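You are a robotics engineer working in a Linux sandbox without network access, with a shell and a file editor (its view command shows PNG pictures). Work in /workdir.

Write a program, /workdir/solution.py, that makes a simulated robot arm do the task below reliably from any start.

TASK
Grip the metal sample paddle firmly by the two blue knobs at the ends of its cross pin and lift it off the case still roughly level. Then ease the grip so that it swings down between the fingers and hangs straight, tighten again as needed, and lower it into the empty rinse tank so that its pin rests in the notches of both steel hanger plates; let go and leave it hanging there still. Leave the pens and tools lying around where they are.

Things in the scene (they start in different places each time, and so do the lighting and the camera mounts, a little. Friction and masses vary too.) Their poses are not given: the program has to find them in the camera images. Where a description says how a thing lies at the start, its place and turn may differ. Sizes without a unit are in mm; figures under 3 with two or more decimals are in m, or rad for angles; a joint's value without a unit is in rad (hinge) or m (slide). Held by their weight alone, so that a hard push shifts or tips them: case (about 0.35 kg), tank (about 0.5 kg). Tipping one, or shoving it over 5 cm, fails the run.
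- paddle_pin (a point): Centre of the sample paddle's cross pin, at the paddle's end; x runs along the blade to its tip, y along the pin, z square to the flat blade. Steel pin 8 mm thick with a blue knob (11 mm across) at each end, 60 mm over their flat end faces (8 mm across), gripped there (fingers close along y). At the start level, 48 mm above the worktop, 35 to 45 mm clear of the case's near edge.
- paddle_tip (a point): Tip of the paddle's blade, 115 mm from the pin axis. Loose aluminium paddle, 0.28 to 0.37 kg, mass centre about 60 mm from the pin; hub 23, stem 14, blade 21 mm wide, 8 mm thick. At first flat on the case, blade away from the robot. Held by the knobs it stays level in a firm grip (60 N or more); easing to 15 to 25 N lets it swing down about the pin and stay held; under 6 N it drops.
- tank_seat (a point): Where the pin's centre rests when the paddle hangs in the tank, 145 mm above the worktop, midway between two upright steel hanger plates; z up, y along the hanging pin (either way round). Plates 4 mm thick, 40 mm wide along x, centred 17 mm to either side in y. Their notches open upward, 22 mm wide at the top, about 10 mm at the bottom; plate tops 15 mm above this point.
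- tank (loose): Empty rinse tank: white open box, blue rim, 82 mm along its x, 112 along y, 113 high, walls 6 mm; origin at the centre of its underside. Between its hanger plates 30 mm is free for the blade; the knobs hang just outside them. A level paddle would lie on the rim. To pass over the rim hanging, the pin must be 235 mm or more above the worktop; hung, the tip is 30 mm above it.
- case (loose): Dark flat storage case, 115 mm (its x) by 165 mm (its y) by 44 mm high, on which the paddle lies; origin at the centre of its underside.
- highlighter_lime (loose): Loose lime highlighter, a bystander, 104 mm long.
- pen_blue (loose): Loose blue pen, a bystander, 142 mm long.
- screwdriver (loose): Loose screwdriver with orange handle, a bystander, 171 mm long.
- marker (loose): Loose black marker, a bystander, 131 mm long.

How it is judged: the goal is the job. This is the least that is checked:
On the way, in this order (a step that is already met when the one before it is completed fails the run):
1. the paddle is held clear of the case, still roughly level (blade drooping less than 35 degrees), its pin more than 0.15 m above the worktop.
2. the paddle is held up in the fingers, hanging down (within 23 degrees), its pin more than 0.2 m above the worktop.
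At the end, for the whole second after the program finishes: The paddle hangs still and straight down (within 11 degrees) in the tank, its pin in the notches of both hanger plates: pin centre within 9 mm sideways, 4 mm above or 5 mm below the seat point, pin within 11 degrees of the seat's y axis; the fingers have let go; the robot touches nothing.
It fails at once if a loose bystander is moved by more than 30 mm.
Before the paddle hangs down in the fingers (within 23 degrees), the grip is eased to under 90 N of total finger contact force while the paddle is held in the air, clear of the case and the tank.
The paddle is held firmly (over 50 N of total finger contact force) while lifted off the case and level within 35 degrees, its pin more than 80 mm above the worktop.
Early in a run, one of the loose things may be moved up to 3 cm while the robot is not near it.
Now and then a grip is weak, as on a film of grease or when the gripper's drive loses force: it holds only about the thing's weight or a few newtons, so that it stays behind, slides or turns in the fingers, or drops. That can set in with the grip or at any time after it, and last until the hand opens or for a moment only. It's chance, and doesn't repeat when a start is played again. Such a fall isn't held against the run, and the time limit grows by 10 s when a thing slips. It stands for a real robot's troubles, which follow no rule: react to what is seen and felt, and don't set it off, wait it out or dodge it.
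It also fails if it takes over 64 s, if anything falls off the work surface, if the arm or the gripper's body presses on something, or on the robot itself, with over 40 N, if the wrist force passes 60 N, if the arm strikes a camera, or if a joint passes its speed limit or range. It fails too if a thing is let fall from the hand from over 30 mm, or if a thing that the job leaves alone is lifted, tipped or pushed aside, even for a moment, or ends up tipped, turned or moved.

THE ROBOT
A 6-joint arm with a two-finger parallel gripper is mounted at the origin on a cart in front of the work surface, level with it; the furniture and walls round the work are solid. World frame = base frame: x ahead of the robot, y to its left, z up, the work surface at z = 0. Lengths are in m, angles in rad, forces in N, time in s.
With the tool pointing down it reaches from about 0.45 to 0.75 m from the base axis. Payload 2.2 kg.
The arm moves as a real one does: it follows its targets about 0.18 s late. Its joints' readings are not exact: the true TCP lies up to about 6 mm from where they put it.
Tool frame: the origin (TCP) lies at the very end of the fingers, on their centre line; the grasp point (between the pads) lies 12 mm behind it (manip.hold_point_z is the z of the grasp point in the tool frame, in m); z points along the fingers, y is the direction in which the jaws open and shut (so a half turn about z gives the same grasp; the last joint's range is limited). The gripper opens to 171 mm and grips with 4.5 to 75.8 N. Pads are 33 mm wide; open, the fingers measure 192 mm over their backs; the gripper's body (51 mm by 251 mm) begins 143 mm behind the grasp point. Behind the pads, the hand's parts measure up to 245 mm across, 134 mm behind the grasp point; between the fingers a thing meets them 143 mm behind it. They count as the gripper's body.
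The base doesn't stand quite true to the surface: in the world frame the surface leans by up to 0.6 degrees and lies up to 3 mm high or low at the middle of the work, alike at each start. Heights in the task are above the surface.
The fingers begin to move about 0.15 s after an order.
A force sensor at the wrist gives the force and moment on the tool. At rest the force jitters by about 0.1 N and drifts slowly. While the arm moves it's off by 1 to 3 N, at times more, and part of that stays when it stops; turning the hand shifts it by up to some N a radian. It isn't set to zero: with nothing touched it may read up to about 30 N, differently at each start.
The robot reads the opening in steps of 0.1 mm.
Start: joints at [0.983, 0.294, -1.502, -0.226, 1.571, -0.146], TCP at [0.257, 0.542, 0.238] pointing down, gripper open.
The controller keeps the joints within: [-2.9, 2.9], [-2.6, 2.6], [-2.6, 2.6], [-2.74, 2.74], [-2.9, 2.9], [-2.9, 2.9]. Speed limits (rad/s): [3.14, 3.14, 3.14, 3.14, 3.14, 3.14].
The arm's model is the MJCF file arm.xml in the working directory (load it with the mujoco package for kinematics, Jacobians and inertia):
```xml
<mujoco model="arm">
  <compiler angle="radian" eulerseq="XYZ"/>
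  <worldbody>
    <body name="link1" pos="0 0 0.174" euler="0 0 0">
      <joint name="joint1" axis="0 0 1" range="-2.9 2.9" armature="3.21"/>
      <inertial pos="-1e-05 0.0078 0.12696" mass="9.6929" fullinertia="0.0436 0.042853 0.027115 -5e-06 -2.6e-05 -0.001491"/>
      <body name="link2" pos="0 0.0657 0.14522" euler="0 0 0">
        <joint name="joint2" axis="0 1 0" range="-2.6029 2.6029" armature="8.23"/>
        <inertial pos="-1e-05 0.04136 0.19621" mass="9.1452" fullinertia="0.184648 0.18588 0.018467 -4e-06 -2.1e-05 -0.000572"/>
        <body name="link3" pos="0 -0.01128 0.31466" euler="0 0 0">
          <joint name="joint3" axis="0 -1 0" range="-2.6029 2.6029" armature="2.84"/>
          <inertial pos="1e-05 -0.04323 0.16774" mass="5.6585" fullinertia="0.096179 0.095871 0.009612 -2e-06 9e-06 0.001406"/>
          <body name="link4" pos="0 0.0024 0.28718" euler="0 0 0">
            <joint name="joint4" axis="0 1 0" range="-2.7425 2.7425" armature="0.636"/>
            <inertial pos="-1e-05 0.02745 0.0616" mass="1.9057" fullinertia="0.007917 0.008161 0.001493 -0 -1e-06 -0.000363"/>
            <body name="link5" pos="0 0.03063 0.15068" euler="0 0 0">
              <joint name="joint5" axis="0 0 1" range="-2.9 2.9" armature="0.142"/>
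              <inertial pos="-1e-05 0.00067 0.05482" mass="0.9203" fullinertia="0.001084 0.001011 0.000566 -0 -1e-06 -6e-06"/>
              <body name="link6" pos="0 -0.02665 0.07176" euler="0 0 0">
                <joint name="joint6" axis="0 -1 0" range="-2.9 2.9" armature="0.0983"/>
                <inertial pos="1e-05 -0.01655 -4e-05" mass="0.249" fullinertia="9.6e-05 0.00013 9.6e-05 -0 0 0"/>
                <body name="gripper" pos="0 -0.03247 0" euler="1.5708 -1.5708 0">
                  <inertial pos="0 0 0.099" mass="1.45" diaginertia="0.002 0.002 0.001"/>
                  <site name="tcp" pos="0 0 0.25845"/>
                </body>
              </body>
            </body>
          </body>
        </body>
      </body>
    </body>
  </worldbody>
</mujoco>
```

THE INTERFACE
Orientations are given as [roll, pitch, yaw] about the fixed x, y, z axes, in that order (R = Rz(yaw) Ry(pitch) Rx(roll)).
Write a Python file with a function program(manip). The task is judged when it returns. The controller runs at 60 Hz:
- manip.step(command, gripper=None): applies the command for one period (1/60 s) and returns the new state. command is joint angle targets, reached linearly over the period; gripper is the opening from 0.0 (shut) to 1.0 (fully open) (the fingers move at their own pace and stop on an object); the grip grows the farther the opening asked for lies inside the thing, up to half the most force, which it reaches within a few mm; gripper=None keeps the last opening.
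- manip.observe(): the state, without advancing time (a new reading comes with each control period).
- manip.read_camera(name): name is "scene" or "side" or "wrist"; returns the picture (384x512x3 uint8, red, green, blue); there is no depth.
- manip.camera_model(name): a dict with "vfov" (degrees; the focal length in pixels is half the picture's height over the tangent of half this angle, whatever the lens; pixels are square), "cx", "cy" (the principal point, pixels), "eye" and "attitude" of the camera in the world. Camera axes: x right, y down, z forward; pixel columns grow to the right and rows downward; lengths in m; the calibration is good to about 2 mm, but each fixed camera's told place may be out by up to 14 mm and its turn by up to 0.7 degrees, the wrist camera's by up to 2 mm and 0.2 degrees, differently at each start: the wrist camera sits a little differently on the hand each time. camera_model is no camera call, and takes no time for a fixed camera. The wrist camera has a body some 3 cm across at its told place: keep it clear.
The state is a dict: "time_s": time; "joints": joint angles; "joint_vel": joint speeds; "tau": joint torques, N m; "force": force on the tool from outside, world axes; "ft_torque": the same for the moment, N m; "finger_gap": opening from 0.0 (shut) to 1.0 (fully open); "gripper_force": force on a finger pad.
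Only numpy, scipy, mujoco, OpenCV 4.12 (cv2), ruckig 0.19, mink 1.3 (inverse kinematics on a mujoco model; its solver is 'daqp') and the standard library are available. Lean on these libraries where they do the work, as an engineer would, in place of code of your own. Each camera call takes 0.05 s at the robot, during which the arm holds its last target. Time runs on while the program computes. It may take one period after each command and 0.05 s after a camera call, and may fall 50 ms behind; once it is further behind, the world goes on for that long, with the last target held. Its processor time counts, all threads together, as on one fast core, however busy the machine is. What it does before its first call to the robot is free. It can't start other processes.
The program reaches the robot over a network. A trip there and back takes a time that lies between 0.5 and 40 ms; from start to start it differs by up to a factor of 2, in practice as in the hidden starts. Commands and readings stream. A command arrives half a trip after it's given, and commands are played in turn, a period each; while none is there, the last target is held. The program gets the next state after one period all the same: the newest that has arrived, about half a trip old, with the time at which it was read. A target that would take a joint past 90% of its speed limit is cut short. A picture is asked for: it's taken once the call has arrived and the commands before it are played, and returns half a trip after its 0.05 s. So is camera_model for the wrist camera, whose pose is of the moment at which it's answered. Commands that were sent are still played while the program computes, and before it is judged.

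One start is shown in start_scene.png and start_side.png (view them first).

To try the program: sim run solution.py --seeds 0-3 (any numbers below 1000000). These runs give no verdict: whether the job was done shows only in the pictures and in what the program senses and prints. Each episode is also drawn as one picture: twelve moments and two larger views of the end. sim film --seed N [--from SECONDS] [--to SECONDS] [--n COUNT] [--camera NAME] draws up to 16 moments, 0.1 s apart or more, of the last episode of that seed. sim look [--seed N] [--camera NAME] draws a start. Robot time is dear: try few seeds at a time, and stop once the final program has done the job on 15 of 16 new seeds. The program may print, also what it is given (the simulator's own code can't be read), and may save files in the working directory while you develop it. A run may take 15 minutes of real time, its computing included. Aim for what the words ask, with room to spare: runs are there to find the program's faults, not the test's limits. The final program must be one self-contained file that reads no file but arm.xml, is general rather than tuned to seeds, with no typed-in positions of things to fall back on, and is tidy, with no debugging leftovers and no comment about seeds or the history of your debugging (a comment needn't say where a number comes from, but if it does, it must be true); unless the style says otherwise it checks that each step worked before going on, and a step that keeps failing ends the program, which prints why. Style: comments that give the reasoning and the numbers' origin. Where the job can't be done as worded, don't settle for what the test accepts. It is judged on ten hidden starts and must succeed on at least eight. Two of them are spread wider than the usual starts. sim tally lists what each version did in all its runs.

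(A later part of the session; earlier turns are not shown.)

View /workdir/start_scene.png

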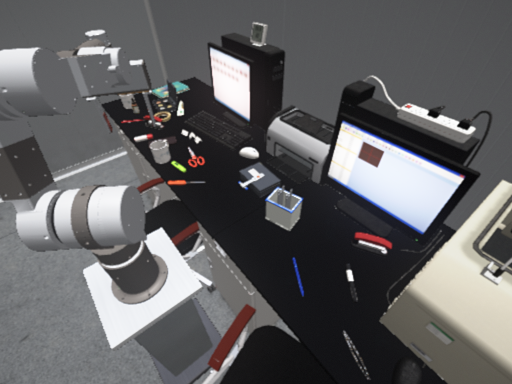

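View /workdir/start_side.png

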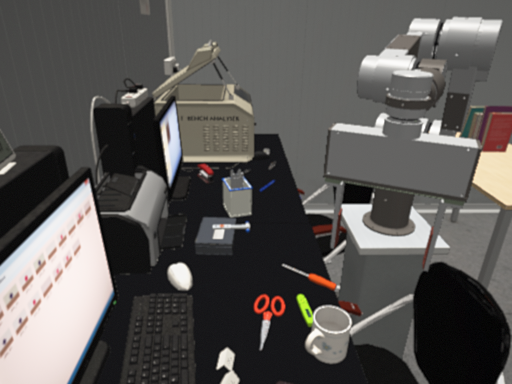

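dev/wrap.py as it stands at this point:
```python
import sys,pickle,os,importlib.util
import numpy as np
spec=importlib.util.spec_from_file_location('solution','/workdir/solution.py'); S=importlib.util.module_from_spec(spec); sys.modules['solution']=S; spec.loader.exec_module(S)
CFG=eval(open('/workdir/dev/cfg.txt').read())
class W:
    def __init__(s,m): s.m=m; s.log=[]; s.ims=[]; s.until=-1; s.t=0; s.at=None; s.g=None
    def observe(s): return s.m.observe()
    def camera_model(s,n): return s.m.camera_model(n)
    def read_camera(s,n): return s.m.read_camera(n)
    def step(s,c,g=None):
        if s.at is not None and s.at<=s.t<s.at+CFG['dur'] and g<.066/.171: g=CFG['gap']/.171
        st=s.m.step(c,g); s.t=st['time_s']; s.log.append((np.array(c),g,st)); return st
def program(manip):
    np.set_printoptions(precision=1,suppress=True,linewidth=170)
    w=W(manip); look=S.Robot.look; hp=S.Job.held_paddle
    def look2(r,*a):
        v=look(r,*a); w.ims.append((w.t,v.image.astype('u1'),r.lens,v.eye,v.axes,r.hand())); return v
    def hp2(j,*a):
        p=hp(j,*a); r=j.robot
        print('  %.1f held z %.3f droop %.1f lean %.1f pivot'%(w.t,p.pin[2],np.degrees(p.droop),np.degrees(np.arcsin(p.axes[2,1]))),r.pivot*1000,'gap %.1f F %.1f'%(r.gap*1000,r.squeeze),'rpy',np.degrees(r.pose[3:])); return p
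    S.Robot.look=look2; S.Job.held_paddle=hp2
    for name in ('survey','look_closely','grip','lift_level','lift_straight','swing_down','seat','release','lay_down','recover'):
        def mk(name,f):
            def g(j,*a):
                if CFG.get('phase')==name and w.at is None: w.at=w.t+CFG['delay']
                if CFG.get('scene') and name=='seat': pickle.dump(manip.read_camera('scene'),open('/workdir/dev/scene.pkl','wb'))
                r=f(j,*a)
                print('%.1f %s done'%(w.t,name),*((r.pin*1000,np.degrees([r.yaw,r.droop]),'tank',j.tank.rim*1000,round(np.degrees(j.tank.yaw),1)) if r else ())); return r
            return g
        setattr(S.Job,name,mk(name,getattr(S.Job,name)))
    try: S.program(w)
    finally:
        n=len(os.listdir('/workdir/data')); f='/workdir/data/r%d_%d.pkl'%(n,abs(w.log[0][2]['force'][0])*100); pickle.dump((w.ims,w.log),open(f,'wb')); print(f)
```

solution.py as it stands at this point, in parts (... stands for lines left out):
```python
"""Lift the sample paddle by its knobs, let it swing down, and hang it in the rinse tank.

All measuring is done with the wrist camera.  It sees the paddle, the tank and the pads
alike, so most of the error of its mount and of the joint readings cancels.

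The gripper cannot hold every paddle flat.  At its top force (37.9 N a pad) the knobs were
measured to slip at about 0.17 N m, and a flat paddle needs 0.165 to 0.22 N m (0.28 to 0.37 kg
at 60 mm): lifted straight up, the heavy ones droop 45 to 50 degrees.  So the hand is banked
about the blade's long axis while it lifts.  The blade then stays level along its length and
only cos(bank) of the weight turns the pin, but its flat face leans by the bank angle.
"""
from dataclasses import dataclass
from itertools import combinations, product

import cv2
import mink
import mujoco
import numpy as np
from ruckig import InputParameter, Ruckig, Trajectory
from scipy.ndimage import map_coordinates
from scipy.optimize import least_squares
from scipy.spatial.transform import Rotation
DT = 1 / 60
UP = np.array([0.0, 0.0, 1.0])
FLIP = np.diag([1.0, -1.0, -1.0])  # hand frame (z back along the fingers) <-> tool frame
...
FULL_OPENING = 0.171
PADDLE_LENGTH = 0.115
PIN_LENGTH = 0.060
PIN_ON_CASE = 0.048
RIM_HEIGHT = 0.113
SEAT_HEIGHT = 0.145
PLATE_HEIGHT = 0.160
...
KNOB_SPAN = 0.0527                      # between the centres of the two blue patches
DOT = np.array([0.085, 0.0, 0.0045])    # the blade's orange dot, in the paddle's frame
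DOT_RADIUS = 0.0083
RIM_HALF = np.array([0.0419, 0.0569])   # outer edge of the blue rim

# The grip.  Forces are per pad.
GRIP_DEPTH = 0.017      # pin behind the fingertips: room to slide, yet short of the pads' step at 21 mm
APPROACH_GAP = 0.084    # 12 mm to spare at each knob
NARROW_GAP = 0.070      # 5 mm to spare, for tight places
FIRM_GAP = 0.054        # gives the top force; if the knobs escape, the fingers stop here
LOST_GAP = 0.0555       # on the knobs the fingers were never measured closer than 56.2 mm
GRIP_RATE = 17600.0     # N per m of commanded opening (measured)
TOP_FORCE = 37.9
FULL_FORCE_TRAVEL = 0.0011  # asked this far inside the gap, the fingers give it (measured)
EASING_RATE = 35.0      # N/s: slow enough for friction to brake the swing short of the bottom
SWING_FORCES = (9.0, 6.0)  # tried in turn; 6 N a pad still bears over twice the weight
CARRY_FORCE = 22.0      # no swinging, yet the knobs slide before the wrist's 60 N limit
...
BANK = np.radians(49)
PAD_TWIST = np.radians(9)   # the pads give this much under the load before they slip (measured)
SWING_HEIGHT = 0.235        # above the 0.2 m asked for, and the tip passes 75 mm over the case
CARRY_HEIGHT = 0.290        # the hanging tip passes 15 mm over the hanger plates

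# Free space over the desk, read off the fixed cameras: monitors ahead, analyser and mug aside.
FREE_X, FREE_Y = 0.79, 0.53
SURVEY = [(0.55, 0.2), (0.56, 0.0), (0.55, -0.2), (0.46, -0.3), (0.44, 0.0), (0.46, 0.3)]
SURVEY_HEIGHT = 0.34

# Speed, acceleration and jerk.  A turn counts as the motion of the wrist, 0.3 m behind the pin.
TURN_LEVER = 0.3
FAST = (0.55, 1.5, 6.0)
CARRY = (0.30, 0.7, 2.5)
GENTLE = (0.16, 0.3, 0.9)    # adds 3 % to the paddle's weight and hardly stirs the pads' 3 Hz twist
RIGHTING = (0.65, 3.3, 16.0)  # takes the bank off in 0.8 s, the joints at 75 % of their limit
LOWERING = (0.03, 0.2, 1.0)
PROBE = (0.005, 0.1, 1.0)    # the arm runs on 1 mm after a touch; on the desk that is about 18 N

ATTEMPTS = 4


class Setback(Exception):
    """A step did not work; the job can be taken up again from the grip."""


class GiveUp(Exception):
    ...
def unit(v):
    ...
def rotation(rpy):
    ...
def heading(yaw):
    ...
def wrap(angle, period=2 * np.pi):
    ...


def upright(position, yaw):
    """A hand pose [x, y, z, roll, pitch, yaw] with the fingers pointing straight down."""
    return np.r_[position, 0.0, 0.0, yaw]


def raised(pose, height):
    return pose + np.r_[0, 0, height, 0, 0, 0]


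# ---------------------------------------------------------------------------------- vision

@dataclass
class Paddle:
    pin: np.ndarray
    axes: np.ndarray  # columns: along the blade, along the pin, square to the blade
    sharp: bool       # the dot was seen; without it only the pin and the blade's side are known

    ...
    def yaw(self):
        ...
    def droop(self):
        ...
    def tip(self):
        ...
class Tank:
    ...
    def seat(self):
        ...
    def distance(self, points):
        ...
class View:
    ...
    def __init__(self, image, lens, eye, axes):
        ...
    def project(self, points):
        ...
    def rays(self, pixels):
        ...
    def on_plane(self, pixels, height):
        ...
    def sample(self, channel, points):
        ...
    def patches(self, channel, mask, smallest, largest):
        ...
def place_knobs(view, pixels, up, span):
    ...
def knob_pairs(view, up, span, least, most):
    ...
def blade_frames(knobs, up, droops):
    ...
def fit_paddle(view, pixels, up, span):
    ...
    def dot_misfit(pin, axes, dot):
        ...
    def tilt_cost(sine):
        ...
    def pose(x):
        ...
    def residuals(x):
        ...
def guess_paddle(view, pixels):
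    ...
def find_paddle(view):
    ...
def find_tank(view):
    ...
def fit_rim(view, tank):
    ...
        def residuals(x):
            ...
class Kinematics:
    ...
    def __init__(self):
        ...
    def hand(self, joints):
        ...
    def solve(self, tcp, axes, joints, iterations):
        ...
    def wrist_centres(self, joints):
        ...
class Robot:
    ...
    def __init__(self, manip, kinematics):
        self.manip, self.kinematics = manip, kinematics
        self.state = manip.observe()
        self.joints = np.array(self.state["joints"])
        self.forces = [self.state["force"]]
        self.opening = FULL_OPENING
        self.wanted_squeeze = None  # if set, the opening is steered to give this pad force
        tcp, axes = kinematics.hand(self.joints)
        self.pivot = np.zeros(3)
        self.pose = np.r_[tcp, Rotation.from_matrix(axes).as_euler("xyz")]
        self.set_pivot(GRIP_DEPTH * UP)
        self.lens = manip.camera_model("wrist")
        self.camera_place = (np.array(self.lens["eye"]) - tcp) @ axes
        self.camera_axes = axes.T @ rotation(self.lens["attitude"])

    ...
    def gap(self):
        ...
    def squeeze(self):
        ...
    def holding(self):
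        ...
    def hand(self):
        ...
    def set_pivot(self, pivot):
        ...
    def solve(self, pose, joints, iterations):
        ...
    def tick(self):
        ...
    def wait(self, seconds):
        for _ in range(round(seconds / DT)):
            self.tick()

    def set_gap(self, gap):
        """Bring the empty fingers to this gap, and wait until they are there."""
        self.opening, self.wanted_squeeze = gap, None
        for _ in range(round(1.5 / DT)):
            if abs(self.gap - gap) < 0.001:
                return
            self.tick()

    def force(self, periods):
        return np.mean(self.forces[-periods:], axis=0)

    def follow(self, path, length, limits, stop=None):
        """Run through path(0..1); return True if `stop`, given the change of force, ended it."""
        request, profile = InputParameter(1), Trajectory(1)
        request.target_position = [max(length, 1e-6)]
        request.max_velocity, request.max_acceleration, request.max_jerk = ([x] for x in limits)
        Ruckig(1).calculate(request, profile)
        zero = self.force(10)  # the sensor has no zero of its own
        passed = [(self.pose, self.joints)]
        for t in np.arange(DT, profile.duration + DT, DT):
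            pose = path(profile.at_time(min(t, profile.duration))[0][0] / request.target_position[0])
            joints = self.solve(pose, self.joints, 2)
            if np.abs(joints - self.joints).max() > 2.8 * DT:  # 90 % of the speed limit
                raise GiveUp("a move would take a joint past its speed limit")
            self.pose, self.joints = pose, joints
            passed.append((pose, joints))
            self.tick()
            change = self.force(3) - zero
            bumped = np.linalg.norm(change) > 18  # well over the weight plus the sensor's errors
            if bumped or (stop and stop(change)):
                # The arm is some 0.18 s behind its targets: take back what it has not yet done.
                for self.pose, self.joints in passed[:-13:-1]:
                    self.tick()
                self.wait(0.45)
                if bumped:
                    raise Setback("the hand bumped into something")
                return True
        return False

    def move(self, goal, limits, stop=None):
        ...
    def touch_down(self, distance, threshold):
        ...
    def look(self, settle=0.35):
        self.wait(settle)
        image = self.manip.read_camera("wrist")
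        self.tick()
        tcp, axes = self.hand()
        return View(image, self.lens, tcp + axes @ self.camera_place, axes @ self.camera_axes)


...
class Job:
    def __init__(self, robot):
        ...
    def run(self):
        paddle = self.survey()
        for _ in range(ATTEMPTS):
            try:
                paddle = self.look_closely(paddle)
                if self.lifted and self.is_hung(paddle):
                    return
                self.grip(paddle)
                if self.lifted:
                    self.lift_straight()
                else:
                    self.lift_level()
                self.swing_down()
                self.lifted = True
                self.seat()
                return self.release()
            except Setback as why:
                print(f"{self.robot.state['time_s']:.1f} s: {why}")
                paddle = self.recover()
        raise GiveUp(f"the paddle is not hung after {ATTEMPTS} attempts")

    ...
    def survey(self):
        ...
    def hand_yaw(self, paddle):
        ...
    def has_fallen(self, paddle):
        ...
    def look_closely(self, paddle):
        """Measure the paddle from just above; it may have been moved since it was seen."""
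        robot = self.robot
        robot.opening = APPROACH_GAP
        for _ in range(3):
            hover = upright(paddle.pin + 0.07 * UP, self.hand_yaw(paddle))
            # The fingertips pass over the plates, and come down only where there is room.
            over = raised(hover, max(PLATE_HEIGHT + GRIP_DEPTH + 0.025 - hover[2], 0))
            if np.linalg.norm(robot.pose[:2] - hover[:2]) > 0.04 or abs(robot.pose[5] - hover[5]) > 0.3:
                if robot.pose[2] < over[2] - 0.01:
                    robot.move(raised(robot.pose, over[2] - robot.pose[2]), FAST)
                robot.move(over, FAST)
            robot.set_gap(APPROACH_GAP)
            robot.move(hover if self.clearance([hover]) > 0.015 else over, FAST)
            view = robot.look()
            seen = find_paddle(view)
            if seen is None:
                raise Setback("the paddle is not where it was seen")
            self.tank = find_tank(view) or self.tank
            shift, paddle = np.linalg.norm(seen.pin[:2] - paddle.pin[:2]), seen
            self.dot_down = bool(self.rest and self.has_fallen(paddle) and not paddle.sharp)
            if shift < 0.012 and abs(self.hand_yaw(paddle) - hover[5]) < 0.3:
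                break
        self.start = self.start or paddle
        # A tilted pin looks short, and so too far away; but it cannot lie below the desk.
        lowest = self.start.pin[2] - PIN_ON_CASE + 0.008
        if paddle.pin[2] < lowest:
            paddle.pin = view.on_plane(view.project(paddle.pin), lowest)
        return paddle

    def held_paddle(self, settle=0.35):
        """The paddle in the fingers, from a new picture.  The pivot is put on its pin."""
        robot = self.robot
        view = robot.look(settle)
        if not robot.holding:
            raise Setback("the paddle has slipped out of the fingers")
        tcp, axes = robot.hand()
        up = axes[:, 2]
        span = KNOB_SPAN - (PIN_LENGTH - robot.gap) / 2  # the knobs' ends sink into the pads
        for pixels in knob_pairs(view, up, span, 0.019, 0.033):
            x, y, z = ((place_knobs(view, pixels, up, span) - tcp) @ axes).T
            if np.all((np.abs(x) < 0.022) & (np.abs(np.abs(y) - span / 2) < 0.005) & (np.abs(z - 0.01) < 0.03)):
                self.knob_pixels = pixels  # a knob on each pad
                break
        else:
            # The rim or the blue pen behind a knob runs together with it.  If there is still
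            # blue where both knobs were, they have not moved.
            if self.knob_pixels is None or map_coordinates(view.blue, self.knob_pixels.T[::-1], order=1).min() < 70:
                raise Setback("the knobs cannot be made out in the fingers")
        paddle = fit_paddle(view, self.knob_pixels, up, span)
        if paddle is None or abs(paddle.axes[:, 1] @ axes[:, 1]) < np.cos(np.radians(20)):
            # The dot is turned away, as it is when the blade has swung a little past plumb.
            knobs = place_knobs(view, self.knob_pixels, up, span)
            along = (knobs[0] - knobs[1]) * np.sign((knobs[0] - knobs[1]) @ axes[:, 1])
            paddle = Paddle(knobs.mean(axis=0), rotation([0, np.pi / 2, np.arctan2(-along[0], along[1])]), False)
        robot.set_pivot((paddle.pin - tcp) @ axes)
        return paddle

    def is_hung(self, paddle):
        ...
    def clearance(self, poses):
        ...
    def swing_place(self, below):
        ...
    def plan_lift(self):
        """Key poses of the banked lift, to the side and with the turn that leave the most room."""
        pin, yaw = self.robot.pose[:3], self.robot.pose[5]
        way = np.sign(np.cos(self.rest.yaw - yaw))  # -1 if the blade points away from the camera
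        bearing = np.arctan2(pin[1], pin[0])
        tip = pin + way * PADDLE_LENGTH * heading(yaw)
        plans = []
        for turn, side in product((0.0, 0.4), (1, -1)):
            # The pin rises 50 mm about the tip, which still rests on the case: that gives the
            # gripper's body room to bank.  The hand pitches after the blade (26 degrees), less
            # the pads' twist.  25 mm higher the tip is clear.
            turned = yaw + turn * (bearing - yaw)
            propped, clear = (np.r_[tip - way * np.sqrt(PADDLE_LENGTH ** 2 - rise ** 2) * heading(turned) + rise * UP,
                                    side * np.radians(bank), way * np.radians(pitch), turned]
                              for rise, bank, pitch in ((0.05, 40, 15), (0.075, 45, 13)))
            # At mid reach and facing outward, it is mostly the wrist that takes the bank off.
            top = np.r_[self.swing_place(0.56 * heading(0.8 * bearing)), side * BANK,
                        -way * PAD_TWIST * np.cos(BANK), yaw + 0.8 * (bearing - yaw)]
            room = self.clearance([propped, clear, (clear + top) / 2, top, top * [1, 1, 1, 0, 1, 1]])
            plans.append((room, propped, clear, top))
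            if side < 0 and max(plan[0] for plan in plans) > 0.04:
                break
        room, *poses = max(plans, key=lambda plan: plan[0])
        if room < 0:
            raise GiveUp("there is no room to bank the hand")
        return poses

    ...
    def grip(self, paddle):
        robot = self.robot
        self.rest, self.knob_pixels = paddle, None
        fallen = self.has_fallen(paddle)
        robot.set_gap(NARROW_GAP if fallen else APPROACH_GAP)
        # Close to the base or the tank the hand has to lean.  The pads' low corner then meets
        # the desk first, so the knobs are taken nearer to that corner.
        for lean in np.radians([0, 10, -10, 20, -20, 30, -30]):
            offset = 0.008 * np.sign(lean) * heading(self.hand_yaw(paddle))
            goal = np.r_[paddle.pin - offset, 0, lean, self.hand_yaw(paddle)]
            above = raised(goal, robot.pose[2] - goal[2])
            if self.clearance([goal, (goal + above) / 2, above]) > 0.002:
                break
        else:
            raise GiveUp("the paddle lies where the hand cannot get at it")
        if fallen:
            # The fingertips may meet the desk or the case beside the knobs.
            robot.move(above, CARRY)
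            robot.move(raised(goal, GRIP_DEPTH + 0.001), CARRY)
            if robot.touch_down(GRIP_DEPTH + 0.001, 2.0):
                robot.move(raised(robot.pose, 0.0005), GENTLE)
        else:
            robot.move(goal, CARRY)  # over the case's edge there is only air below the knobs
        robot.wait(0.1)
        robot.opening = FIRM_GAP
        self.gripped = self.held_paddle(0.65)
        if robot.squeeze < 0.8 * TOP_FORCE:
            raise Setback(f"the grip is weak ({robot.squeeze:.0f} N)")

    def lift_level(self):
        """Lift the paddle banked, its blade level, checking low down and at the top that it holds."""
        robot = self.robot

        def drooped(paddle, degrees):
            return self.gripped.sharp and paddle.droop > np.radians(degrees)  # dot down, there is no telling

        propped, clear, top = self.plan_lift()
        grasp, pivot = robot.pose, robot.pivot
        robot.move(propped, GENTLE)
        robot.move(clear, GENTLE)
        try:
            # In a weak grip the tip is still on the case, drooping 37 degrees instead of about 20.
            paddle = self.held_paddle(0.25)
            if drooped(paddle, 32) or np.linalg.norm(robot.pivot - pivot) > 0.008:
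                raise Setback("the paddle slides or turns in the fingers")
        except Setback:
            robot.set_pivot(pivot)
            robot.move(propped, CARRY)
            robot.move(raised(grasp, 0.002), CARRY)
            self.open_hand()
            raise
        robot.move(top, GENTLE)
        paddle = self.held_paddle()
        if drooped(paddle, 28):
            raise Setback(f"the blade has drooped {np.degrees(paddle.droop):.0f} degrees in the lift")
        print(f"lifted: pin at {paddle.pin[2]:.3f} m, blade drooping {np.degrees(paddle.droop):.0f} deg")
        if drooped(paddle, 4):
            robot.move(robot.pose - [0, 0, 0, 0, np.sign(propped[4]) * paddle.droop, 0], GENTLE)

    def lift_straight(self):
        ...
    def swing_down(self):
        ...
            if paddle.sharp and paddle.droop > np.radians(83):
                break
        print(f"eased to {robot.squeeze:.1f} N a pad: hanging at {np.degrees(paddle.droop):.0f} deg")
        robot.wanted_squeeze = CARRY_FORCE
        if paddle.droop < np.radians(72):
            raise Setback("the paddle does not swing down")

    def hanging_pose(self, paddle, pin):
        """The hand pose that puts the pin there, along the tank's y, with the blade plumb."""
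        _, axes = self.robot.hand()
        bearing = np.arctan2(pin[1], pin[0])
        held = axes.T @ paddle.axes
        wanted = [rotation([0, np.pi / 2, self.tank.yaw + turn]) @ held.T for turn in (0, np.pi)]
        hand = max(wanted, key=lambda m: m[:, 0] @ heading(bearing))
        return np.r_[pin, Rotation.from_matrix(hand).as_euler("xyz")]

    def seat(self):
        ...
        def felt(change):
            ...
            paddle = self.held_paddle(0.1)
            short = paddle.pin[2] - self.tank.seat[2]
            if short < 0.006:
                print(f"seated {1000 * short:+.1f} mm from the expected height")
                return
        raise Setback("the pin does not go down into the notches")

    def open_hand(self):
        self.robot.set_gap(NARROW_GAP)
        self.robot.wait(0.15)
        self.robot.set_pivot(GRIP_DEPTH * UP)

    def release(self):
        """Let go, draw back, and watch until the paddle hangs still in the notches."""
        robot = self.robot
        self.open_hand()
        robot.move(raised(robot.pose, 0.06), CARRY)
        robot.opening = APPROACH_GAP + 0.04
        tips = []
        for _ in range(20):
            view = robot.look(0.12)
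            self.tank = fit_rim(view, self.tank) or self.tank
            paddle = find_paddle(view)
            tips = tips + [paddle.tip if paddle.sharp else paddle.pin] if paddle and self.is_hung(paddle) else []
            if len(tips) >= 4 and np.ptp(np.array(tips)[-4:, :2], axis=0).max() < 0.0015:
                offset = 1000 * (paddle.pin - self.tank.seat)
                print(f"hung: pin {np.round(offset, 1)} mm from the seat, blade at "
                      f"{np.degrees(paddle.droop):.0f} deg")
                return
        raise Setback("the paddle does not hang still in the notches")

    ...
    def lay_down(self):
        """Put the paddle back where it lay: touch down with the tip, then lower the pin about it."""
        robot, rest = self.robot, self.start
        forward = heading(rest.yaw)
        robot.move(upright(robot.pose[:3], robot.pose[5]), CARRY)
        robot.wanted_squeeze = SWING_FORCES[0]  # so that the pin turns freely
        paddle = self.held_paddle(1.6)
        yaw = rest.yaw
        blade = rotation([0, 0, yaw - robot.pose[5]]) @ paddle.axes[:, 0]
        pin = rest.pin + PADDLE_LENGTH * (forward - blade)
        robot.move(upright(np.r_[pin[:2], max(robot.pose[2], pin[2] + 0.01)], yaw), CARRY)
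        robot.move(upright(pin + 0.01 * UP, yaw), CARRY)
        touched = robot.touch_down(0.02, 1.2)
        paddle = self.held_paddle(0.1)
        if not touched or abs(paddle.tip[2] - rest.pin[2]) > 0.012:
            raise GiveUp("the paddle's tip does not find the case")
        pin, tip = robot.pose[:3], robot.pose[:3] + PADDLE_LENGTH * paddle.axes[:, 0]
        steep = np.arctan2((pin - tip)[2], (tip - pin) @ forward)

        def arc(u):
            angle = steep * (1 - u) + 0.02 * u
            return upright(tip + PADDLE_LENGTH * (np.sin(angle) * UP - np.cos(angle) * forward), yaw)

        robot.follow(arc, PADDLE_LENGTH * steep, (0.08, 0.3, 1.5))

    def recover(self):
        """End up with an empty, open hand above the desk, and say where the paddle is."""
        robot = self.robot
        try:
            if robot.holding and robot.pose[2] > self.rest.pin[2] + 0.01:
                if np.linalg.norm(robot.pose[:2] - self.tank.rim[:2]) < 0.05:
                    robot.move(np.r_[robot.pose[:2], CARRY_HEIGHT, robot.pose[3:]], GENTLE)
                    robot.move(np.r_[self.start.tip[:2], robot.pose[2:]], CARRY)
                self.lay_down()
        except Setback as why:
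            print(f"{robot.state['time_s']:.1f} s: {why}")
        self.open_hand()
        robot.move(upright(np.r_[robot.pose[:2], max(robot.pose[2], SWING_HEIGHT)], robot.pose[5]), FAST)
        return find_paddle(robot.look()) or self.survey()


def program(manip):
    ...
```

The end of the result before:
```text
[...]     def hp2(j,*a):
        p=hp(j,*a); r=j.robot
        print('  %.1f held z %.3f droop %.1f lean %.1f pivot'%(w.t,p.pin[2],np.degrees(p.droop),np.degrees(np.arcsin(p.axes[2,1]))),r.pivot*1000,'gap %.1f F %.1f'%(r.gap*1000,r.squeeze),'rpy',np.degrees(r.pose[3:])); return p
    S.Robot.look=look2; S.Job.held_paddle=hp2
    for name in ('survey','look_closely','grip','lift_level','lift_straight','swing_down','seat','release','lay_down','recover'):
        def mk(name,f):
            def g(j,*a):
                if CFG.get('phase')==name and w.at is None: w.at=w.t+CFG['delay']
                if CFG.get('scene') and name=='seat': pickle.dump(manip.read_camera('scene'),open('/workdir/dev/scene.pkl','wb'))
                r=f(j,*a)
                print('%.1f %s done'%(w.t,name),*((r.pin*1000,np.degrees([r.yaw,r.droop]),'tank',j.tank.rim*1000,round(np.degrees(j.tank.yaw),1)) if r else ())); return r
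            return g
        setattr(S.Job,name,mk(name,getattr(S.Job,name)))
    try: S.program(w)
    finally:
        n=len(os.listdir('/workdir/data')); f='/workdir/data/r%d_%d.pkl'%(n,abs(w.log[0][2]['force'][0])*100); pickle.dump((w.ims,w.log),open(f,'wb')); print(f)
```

```bash
cd /workdir && cat > dev/edit9.py <<'EOF'
s=open('solution.py').read()
def rep(a,b):
    global s
    assert s.count(a)==1,(s.count(a),a)
    s=s.replace(a,b)
def between(a,b,new):
    global s
    i=s.index(a); j=s.index(b,i)
    s=s[:i]+new+s[j:]

rep('from dataclasses import dataclass\n','from collections import deque\nfrom dataclasses import dataclass\n')
rep('TURN_LEVER = 0.3\n','TURN_LEVER = 0.3\nJOINT_SPEED = 2.5            # rad/s, 80 % of the limit; a move is slowed to keep to it\n')
rep('''def raised(pose, height):
    return pose + np.r_[0, 0, height, 0, 0, 0]
''','''def raised(pose, height):
    return pose + np.r_[0, 0, height, 0, 0, 0]


def at_height(pose, height):
    return raised(pose, height - pose[2])
''')
rep('self.forces = [self.state["force"]]','self.forces = deque([self.state["force"]], maxlen=10)\n        self.view = None  # the last wrist picture')
rep('np.mean(self.forces[-periods:], axis=0)','np.mean(list(self.forces)[-periods:], axis=0)')
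between('        request, profile = InputParameter(1)','        Ruckig(1).calculate','''        request, profile = InputParameter(1), Trajectory(1)
        request.target_position = [max(length, 1e-6)]
        samples = [self.joints]
        for u in np.linspace(0, 1, 9)[1:]:
            samples.append(self.solve(path(u), samples[-1], 2))
        gearing = 8 * np.abs(np.diff(samples, axis=0)).max() / max(length, 0.001)  # rad per m of path
        speed, acceleration, jerk = limits
        request.max_velocity = [min(speed, JOINT_SPEED / max(gearing, 1.0))]
        request.max_acceleration, request.max_jerk = [acceleration], [jerk]
''')
between('            joints = self.solve(pose, self.joints, 2)\n','            self.tick()\n            change','''            self.pose, self.joints = pose, self.solve(pose, self.joints, 2)
            passed.append((self.pose, self.joints))
''')
rep('''        return View(image, self.lens, tcp + axes @ self.camera_place, axes @ self.camera_axes)
''','''        self.view = View(image, self.lens, tcp + axes @ self.camera_place, axes @ self.camera_axes)
        return self.view
''')
rep('''                self.seat()
''','''                if not (self.seat() or self.seat()):
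                    raise Setback("the pin does not go down into the notches")
''')
rep('over = raised(hover, max(PLATE_HEIGHT + GRIP_DEPTH + 0.025 - hover[2], 0))','over = at_height(hover, max(PLATE_HEIGHT + GRIP_DEPTH + 0.025, hover[2]))')
rep('robot.move(raised(robot.pose, over[2] - robot.pose[2]), FAST)','robot.move(at_height(robot.pose, over[2]), FAST)')
rep('above = raised(goal, robot.pose[2] - goal[2])','above = at_height(goal, robot.pose[2])')
between('    def hanging_pose(','    def open_hand(','''    def hanging_pose(self, paddle, height):
        """The hand pose that puts the pin this high over the seat, along its y, the blade plumb."""
        _, axes = self.robot.hand()
        pin = self.tank.seat + height * UP
        held = axes.T @ paddle.axes
        hands = [rotation([0, np.pi / 2, self.tank.yaw + turn]) @ held.T for turn in (0, np.pi)]
        hand = max(hands, key=lambda m: m[:2, 0] @ pin[:2])  # the camera away from the base
        return np.r_[pin, Rotation.from_matrix(hand).as_euler("xyz")]

    def seat(self):
        """Carry the paddle over the tank and lower it; True if the notches have taken the pin."""
        robot = self.robot
        high = CARRY_HEIGHT - SEAT_HEIGHT
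        robot.move(at_height(robot.pose, CARRY_HEIGHT), CARRY)
        paddle = self.held_paddle(0.2)
        # The tank may have been moved since the survey.  Look again from 50 mm short of it,
        # where the fingers and the pin do not hide the rim.
        above = self.hanging_pose(paddle, high)
        robot.move(above - np.r_[0.05 * heading(above[5]), 0, 0, 0], CARRY)
        paddle = self.held_paddle()
        tank = find_tank(robot.view)
        if tank is None:
            raise GiveUp("the tank is not where it was seen")
        self.tank = tank
        robot.move(self.hanging_pose(paddle, high), CARRY)

        def felt(newtons):
            return lambda change: change[2] > newtons or not robot.holding

        # Stop with the pin 10 mm over the plates and look again from close by: the knobs
        # have only 3 mm of play beside the plates, and the notches 1 mm at the bottom.
        caught = robot.move(self.hanging_pose(paddle, 0.029), GENTLE, felt(6.0))
        paddle = self.held_paddle()
        if caught and paddle.pin[2] > self.tank.seat[2] + 0.04:
            return False
        self.tank = fit_rim(robot.view, self.tank) or self.tank
        robot.move(at_height(self.hanging_pose(paddle, 0), robot.pose[2]), GENTLE)
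        if not robot.move(self.hanging_pose(paddle, 0.005), LOWERING, felt(2.5)):
            robot.touch_down(0.011, 1.5)
        short = self.held_paddle(0.1).pin[2] - self.tank.seat[2]
        print(f"lowered: pin {1000 * short:+.1f} mm from the seat's height")
        return short < 0.006

''')
rep('''        forward = heading(rest.yaw)
        robot.move(upright(robot.pose[:3], robot.pose[5]), CARRY)
''','''        forward = heading(rest.yaw)
        if np.linalg.norm(robot.pose[:2] - self.tank.rim[:2]) < 0.15 or self.has_fallen(self.rest):
            robot.move(at_height(robot.pose, CARRY_HEIGHT), CARRY)  # the tank may be in the way
        robot.move(upright(robot.pose[:3], robot.pose[5]), CARRY)
''')
between('                if np.linalg.norm(robot.pose[:2] - self.tank.rim[:2]) < 0.05:','                self.lay_down()','')
open('solution.py','w').write(s)
EOF
python dev/edit9.py && python -c "import ast;ast.parse(open('solution.py').read())" && sed -i 's/ if r else ()))/ if hasattr(r,"pin") else (r,)))/' dev/wrap.py && awk 'length>110{print FILENAME": "FNR": "length}' solution.py; ls data dev; python - <<'EOF'
import pickle,glob,numpy as np
for f in sorted(glob.glob('/workdir/data/*.pkl')):
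    try:
        d=pickle.load(open(f,'rb'))
        log=d[1] if isinstance(d,tuple) else d.get('log')
        gs=[l[1] for l in log if l[1] is not None]
        print(f,'min g %.3f'%min(gs),'max F %.1f'%max(l[2]['gripper_force'] for l in log))
    except Exception as e: print(f,'?',type(e).__name__)
EOF
```

```text
solution.py: 601: 112
solution.py: 607: 116
solution.py: 614: 113
solution.py: 666: 118
solution.py: 831: 113
data:
p1.pkl
p2.pkl
p3.pkl
p4.pkl
p5_4296.pkl
p5_4553.pkl
p5_4659.pkl
p5_4763.pkl
p5_5134.pkl
p6.pkl
p7.pkl
p8.pkl
r12_182.pkl
r13_45.pkl
r14_123.pkl
r15_123.pkl
r16_911.pkl
r17_411.pkl
r18_454.pkl
r19_45.pkl
r20_411.pkl
r21_45.pkl
r22_411.pkl
r23_45.pkl
r24_411.pkl
r25_45.pkl

dev:
a2.py
a6.py
a7.py
cal.py
cal2.py
cfg.txt
core.py
edit9.py
g.py
kin.py
mc.py
model.py
off.py
off2.py
off3.py
off4.py
off5.py
p0.py
p1.py
p2.py
p3.py
p4.py
p5.py
p6.py
p7.py
p8.py
p9.py
scene.pkl
show.py
tilt.py
trials.txt
v1.py
v2.py
wrap.py
/workdir/data/p1.pkl ? TypeError
/workdir/data/p2.pkl min g 0.292 max F 38.0
/workdir/data/p3.pkl min g 0.050 max F 38.6
/workdir/data/p4.pkl min g 0.000 max F 38.1
/workdir/data/p5_4296.pkl min g 0.000 max F 38.1
/workdir/data/p5_4553.pkl min g 0.000 max F 38.1
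/workdir/data/p5_4659.pkl min g 0.000 max F 38.1
/workdir/data/p5_4763.pkl min g 0.000 max F 38.1
/workdir/data/p5_5134.pkl min g 0.000 max F 38.1
/workdir/data/p6.pkl min g 0.054 max F 38.6
/workdir/data/p7.pkl min g 0.054 max F 38.5
/workdir/data/p8.pkl min g 0.054 max F 39.7
/workdir/data/r12_182.pkl min g 0.316 max F 38.0
/workdir/data/r13_45.pkl min g 0.316 max F 38.0
/workdir/data/r14_123.pkl min g 0.316 max F 38.1
/workdir/data/r15_123.pkl min g 0.316 max F 38.1
/workdir/data/r16_911.pkl min g 0.316 max F 38.0
/workdir/data/r17_411.pkl min g 0.316 max F 38.0
/workdir/data/r18_454.pkl min g 0.316 max F 38.0
/workdir/data/r19_45.pkl min g 0.316 max F 38.1
/workdir/data/r20_411.pkl min g 0.316 max F 38.1
/workdir/data/r21_45.pkl min g 0.316 max F 38.1
/workdir/data/r22_411.pkl min g 0.316 max F 41.2
/workdir/data/r23_45.pkl min g 0.316 max F 38.1
/workdir/data/r24_411.pkl min g 0.316 max F 38.1
/workdir/data/r25_45.pkl min g 0.316 max F 47.7
```

```bash
cd /workdir && echo "dict(phase='seat',delay=0.3,dur=0.6,gap=0.063)" > dev/cfg.txt && sim run dev/wrap.py --seeds 2 2>&1 | tail -60
```

```text
seed 2: ran (44.68 s, 0.07 s of it while the program computed)
  peaks (forces smoothed over 0.04 s; joint_speed as a share of its limit): {'wrist_N': 30.23, 'joint_speed': 0.56}
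  printed:
    3.2 survey done [513.9 177.   44.9] [-35.9   2.5] tank [ 551.8 -125.4  114.5] -20.2
    5.5 look_closely done [513.3 175.3  47.7] [-36.1   2.6] tank [ 551.8 -125.4  114.5] -20.2
      7.3 held z 0.048 droop 1.4 lean 0.3 pivot [ 0.5 -1.3 16.9] gap 58.8 F 37.9 rpy [  0.    0.  -36.1]
    7.3 grip done None
      11.0 held z 0.121 droop 19.2 lean 43.7 pivot [ 0.1 -1.4 15.2] gap 58.8 F 37.9 rpy [ 45.   13.  -36.1]
      13.9 held z 0.235 droop 0.2 lean 48.4 pivot [ 0.1 -1.4 14.9] gap 58.8 F 37.9 rpy [49.  -5.9  7.8]
    lifted: pin at 0.235 m, blade drooping 0 deg
    13.9 lift_level done None
      16.1 held z 0.234 droop 84.2 lean -0.4 pivot [-0.9 -1.4 14.4] gap 59.5 F 8.8 rpy [ 0.  -5.9  7.8]
    eased to 8.8 N a pad: hanging at 84 deg
    16.1 swing_down done None
    17.3 s: the paddle has slipped out of the fingers
    18.8 recover done [414.9 134.1   5.4] [1.3 3.6] tank [ 551.8 -125.4  114.5] -20.2
    21.1 look_closely done [416.1 134.    8.2] [1.  7.1] tank [ 551.8 -125.4  114.5] -20.2
      26.9 held z 0.008 droop 3.8 lean 0.4 pivot [ 0.7 -1.3  7.8] gap 58.8 F 38.1 rpy [0. 0. 1.]
    26.9 grip done None
    28.4 lift_straight done None
      30.5 held z 0.233 droop 84.4 lean -0.1 pivot [-0.6 -1.4  5.5] gap 59.5 F 8.8 rpy [0. 0. 1.]
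    eased to 8.8 N a pad: hanging at 84 deg
    30.5 swing_down done None
      31.7 held z 0.289 droop 85.2 lean -0.0 pivot [-0.6 -1.4  5.4] gap 59.2 F 22.2 rpy [0. 0. 1.]
      33.8 held z 0.292 droop 88.8 lean -0.0 pivot [-0.8 -1.4  5.3] gap 59.2 F 22.0 rpy [ -0.1   4.9 -22.2]
      36.7 held z 0.175 droop 89.1 lean 0.0 pivot [-0.5 -1.4  5.7] gap 59.2 F 22.0 rpy [ -0.2   7.4 -22.5]
      41.0 held z 0.145 droop 89.9 lean 0.0 pivot [-0.7 -1.4  5.8] gap 59.2 F 22.0 rpy [ -0.1   5.8 -22.2]
    lowered: pin -0.3 mm from the seat's height
    41.0 seat done True
    hung: pin [-0.  -0.  -0.5] mm from the seat, blade at 90 deg
    43.3 release done None
    /workdir/data/r26_45.pkl
seed 2 drawn, picture: /workdir/pics/film_35_2.png
1 run
```

View /workdir/pics/film_35_2.png

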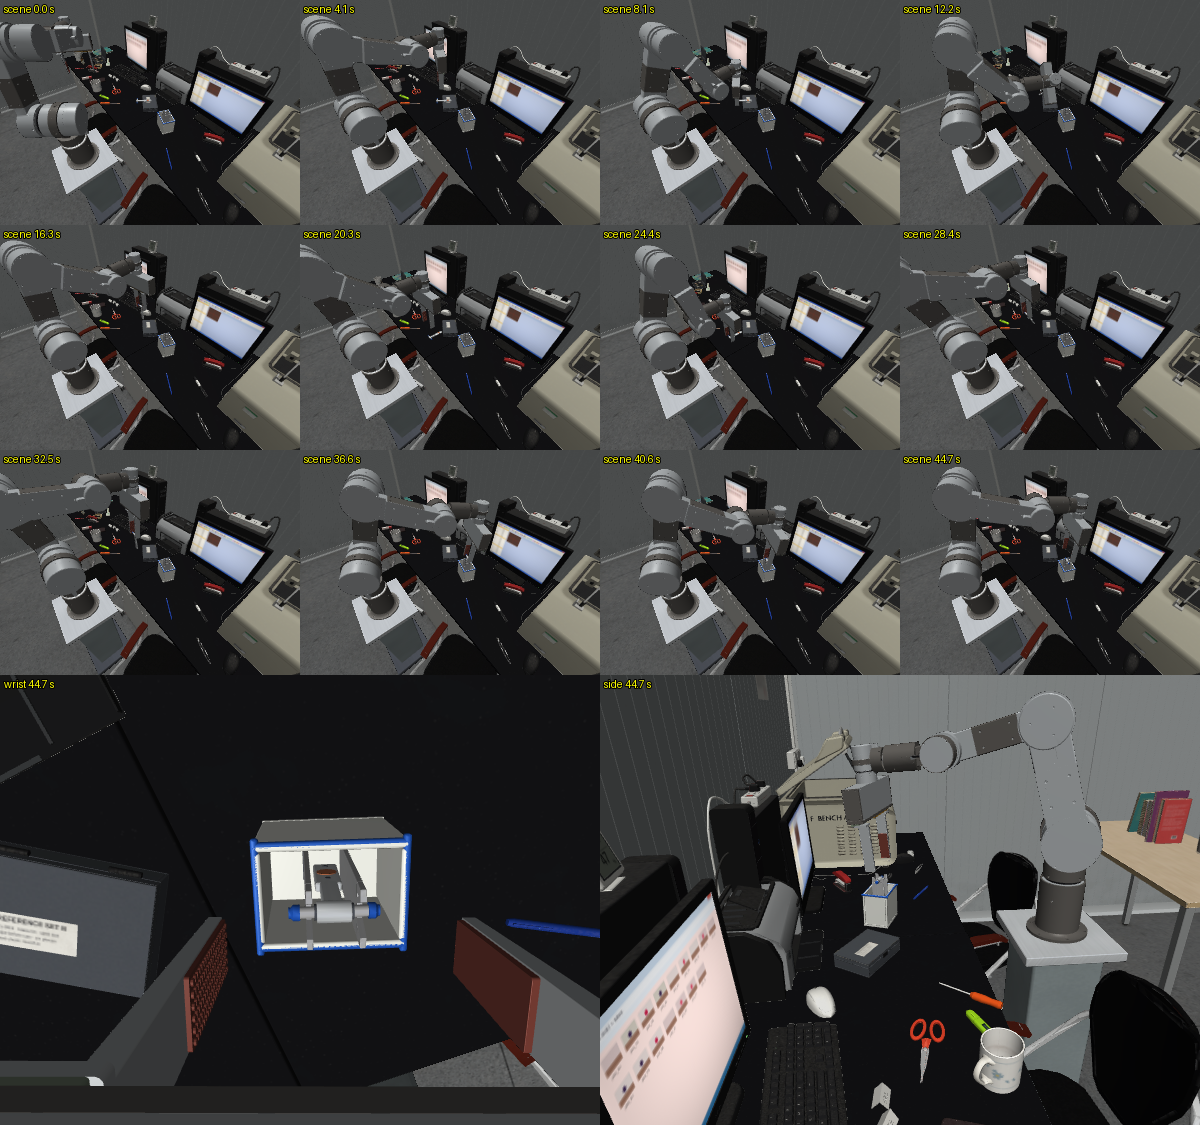

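```bash
cd /workdir && echo '{}' > dev/cfg.txt && python - <<'EOF'
import pickle,glob,numpy as np
for f in sorted(glob.glob('/workdir/data/r*.pkl'))+sorted(glob.glob('/workdir/data/p[2-8]*.pkl')):
    try:
        d=pickle.load(open(f,'rb')); log=d[1]
        g=np.array([l[2]['finger_gap']*171 for l in log]); F=np.array([l[2]['gripper_force'] for l in log])
        m=(F>30)&(g>40)
        print(f[14:],'gap at F>30: p2 %.1f median %.1f'%(np.percentile(g[m],2),np.median(g[m])))
    except Exception as e: print(f,'?',type(e).__name__)
EOF
cat > dev/edit10.py <<'EOF'
s=open('solution.py').read()
def rep(a,b):
    global s
    assert s.count(a)==1,(s.count(a),a)
    s=s.replace(a,b)
rep("the heavy ones droop 45 to 50 degrees.","most of them droop 40 to 50 degrees.")
rep("LOST_GAP = 0.0555       # on the knobs the fingers were never measured closer than 56.2 mm",
    "LOST_GAP = 0.0555       # the knobs sink under 2 mm into each pad, so a smaller gap means they are gone")
rep("RIGHTING = (0.65, 3.3, 16.0)  # takes the bank off in 0.8 s, the joints at 75 % of their limit",
    "RIGHTING = (0.65, 3.3, 16.0)  # takes the bank off in about 0.8 s")
rep("LOWERING = (0.03, 0.2, 1.0)\n","LOWERING = (0.03, 0.2, 1.0)  # slow enough for the notches' slopes to guide the pin\n")
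rep("SURVEY = [(0.55","# Camera stations that between them cover the arm's reach; they are not places of things.\nSURVEY = [(0.55")
rep("ATTEMPTS = 4\n","ATTEMPTS = 4  # a failed grip costs about 10 s, so more would not fit into the time allowed\n")
rep("drooping 37 degrees instead of about 20.","drooping nearly 40 degrees instead of 20.")
rep('''            if np.all((np.abs(x) < 0.022) & (np.abs(np.abs(y) - span / 2) < 0.005) & (np.abs(z - 0.01) < 0.03)):
                self.knob_pixels = pixels  # a knob on each pad
''','''            if np.all(np.abs([x, np.abs(y) - span / 2, z - 0.01]).max(axis=1) < [0.022, 0.005, 0.03]):
                self.knob_pixels = pixels  # a knob on each pad
''')
rep('''            if self.knob_pixels is None or map_coordinates(view.blue, self.knob_pixels.T[::-1], order=1).min() < 70:
''','''            pixels = self.knob_pixels
            if pixels is None or map_coordinates(view.blue, pixels.T[::-1], order=1).min() < 70:
''')
rep('''            paddle = Paddle(knobs.mean(axis=0), rotation([0, np.pi / 2, np.arctan2(-along[0], along[1])]), False)
''','''            plumb = rotation([0, np.pi / 2, np.arctan2(-along[0], along[1])])
            paddle = Paddle(knobs.mean(axis=0), plumb, False)
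''')
rep('''            propped, clear = (np.r_[tip - way * np.sqrt(PADDLE_LENGTH ** 2 - rise ** 2) * heading(turned) + rise * UP,
''','''            back = -way * heading(turned)
            propped, clear = (np.r_[tip + np.sqrt(PADDLE_LENGTH ** 2 - rise ** 2) * back + rise * UP,
''')
rep('''            tips = tips + [paddle.tip if paddle.sharp else paddle.pin] if paddle and self.is_hung(paddle) else []
''','''            if paddle and self.is_hung(paddle):
                tips.append(paddle.tip if paddle.sharp else paddle.pin)
            else:
                tips.clear()
''')
open('solution.py','w').write(s)
EOF
python dev/edit10.py && awk 'length>110{print FILENAME": "FNR": "length}' solution.py; python -m pyflakes solution.py 2>&1 | head; sed -n 1,82p solution.py
```

```text
r12_182.pkl gap at F>30: p2 57.9 median 57.9
r13_45.pkl gap at F>30: p2 57.8 median 57.9
r14_123.pkl gap at F>30: p2 57.9 median 57.9
r15_123.pkl gap at F>30: p2 57.9 median 57.9
r16_911.pkl gap at F>30: p2 57.9 median 57.9
r17_411.pkl gap at F>30: p2 57.9 median 57.9
r18_454.pkl gap at F>30: p2 58.8 median 58.8
r19_45.pkl gap at F>30: p2 58.8 median 58.8
r20_411.pkl gap at F>30: p2 58.8 median 58.8
r21_45.pkl gap at F>30: p2 58.8 median 58.8
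r22_411.pkl gap at F>30: p2 57.9 median 58.8
r23_45.pkl gap at F>30: p2 58.8 median 58.8
r24_411.pkl gap at F>30: p2 58.0 median 58.8
r25_45.pkl gap at F>30: p2 58.7 median 58.8
r26_45.pkl gap at F>30: p2 58.8 median 58.8
p2.pkl gap at F>30: p2 58.8 median 58.8
p3.pkl gap at F>30: p2 58.1 median 58.8
p4.pkl gap at F>30: p2 57.9 median 58.8
p5_4296.pkl gap at F>30: p2 58.8 median 58.8
p5_4553.pkl gap at F>30: p2 58.8 median 58.8
p5_4659.pkl gap at F>30: p2 58.8 median 58.8
p5_4763.pkl gap at F>30: p2 58.8 median 58.8
p5_5134.pkl gap at F>30: p2 58.8 median 58.8
p6.pkl gap at F>30: p2 57.7 median 58.6
p7.pkl gap at F>30: p2 58.8 median 58.8
p8.pkl gap at F>30: p2 56.3 median 58.4
"""Lift the sample paddle by its knobs, let it swing down, and hang it in the rinse tank.

All measuring is done with the wrist camera.  It sees the paddle, the tank and the pads
alike, so most of the error of its mount and of the joint readings cancels.

The gripper cannot hold every paddle flat.  At its top force (37.9 N a pad) the knobs were
measured to slip at about 0.17 N m, and a flat paddle needs 0.165 to 0.22 N m (0.28 to 0.37 kg
at 60 mm): lifted straight up, most of them droop 40 to 50 degrees.  So the hand is banked
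about the blade's long axis while it lifts.  The blade then stays level along its length and
only cos(bank) of the weight turns the pin, but its flat face leans by the bank angle.
"""
from collections import deque
from dataclasses import dataclass
from itertools import combinations, product

import cv2
import mink
import mujoco
import numpy as np
from ruckig import InputParameter, Ruckig, Trajectory
from scipy.ndimage import map_coordinates
from scipy.optimize import least_squares
from scipy.spatial.transform import Rotation

DT = 1 / 60
UP = np.array([0.0, 0.0, 1.0])
FLIP = np.diag([1.0, -1.0, -1.0])  # hand frame (z back along the fingers) <-> tool frame

# Sizes given in the task.
FULL_OPENING = 0.171
PADDLE_LENGTH = 0.115
PIN_LENGTH = 0.060
PIN_ON_CASE = 0.048
RIM_HEIGHT = 0.113
SEAT_HEIGHT = 0.145
PLATE_HEIGHT = 0.160

# Sizes measured in wrist pictures.
KNOB_SPAN = 0.0527                      # between the centres of the two blue patches
DOT = np.array([0.085, 0.0, 0.0045])    # the blade's orange dot, in the paddle's frame
DOT_RADIUS = 0.0083
RIM_HALF = np.array([0.0419, 0.0569])   # outer edge of the blue rim

# The grip.  Forces are per pad.
GRIP_DEPTH = 0.017      # pin behind the fingertips: room to slide, yet short of the pads' step at 21 mm
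APPROACH_GAP = 0.084    # 12 mm to spare at each knob
NARROW_GAP = 0.070      # 5 mm to spare, for tight places
FIRM_GAP = 0.054        # gives the top force; if the knobs escape, the fingers stop here
LOST_GAP = 0.0555       # the knobs sink under 2 mm into each pad, so a smaller gap means they are gone
GRIP_RATE = 17600.0     # N per m of commanded opening (measured)
TOP_FORCE = 37.9
FULL_FORCE_TRAVEL = 0.0011  # asked this far inside the gap, the fingers give it (measured)
EASING_RATE = 35.0      # N/s: slow enough for friction to brake the swing short of the bottom
SWING_FORCES = (9.0, 6.0)  # tried in turn; 6 N a pad still bears over twice the weight
CARRY_FORCE = 22.0      # no swinging, yet the knobs slide before the wrist's 60 N limit

# The lift.  cos(49 deg) = 0.66 of the flat load; the worst paddle measured slipped near 0.75.
BANK = np.radians(49)
PAD_TWIST = np.radians(9)   # the pads give this much under the load before they slip (measured)
SWING_HEIGHT = 0.235        # above the 0.2 m asked for, and the tip passes 75 mm over the case
CARRY_HEIGHT = 0.290        # the hanging tip passes 15 mm over the hanger plates

# Free space over the desk, read off the fixed cameras: monitors ahead, analyser and mug aside.
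FREE_X, FREE_Y = 0.79, 0.53
# Camera stations that between them cover the arm's reach; they are not places of things.
SURVEY = [(0.55, 0.2), (0.56, 0.0), (0.55, -0.2), (0.46, -0.3), (0.44, 0.0), (0.46, 0.3)]
SURVEY_HEIGHT = 0.34

# Speed, acceleration and jerk.  A turn counts as the motion of the wrist, 0.3 m behind the pin.
TURN_LEVER = 0.3
JOINT_SPEED = 2.5            # rad/s, 80 % of the limit; a move is slowed to keep to it
FAST = (0.55, 1.5, 6.0)
CARRY = (0.30, 0.7, 2.5)
GENTLE = (0.16, 0.3, 0.9)    # adds 3 % to the paddle's weight and hardly stirs the pads' 3 Hz twist
RIGHTING = (0.65, 3.3, 16.0)  # takes the bank off in about 0.8 s
LOWERING = (0.03, 0.2, 1.0)  # slow enough for the notches' slopes to guide the pin
PROBE = (0.005, 0.1, 1.0)    # the arm runs on 1 mm after a touch; on the desk that is about 18 N

ATTEMPTS = 4  # a failed grip costs about 10 s, so more would not fit into the time allowed


class Setback(Exception):
```

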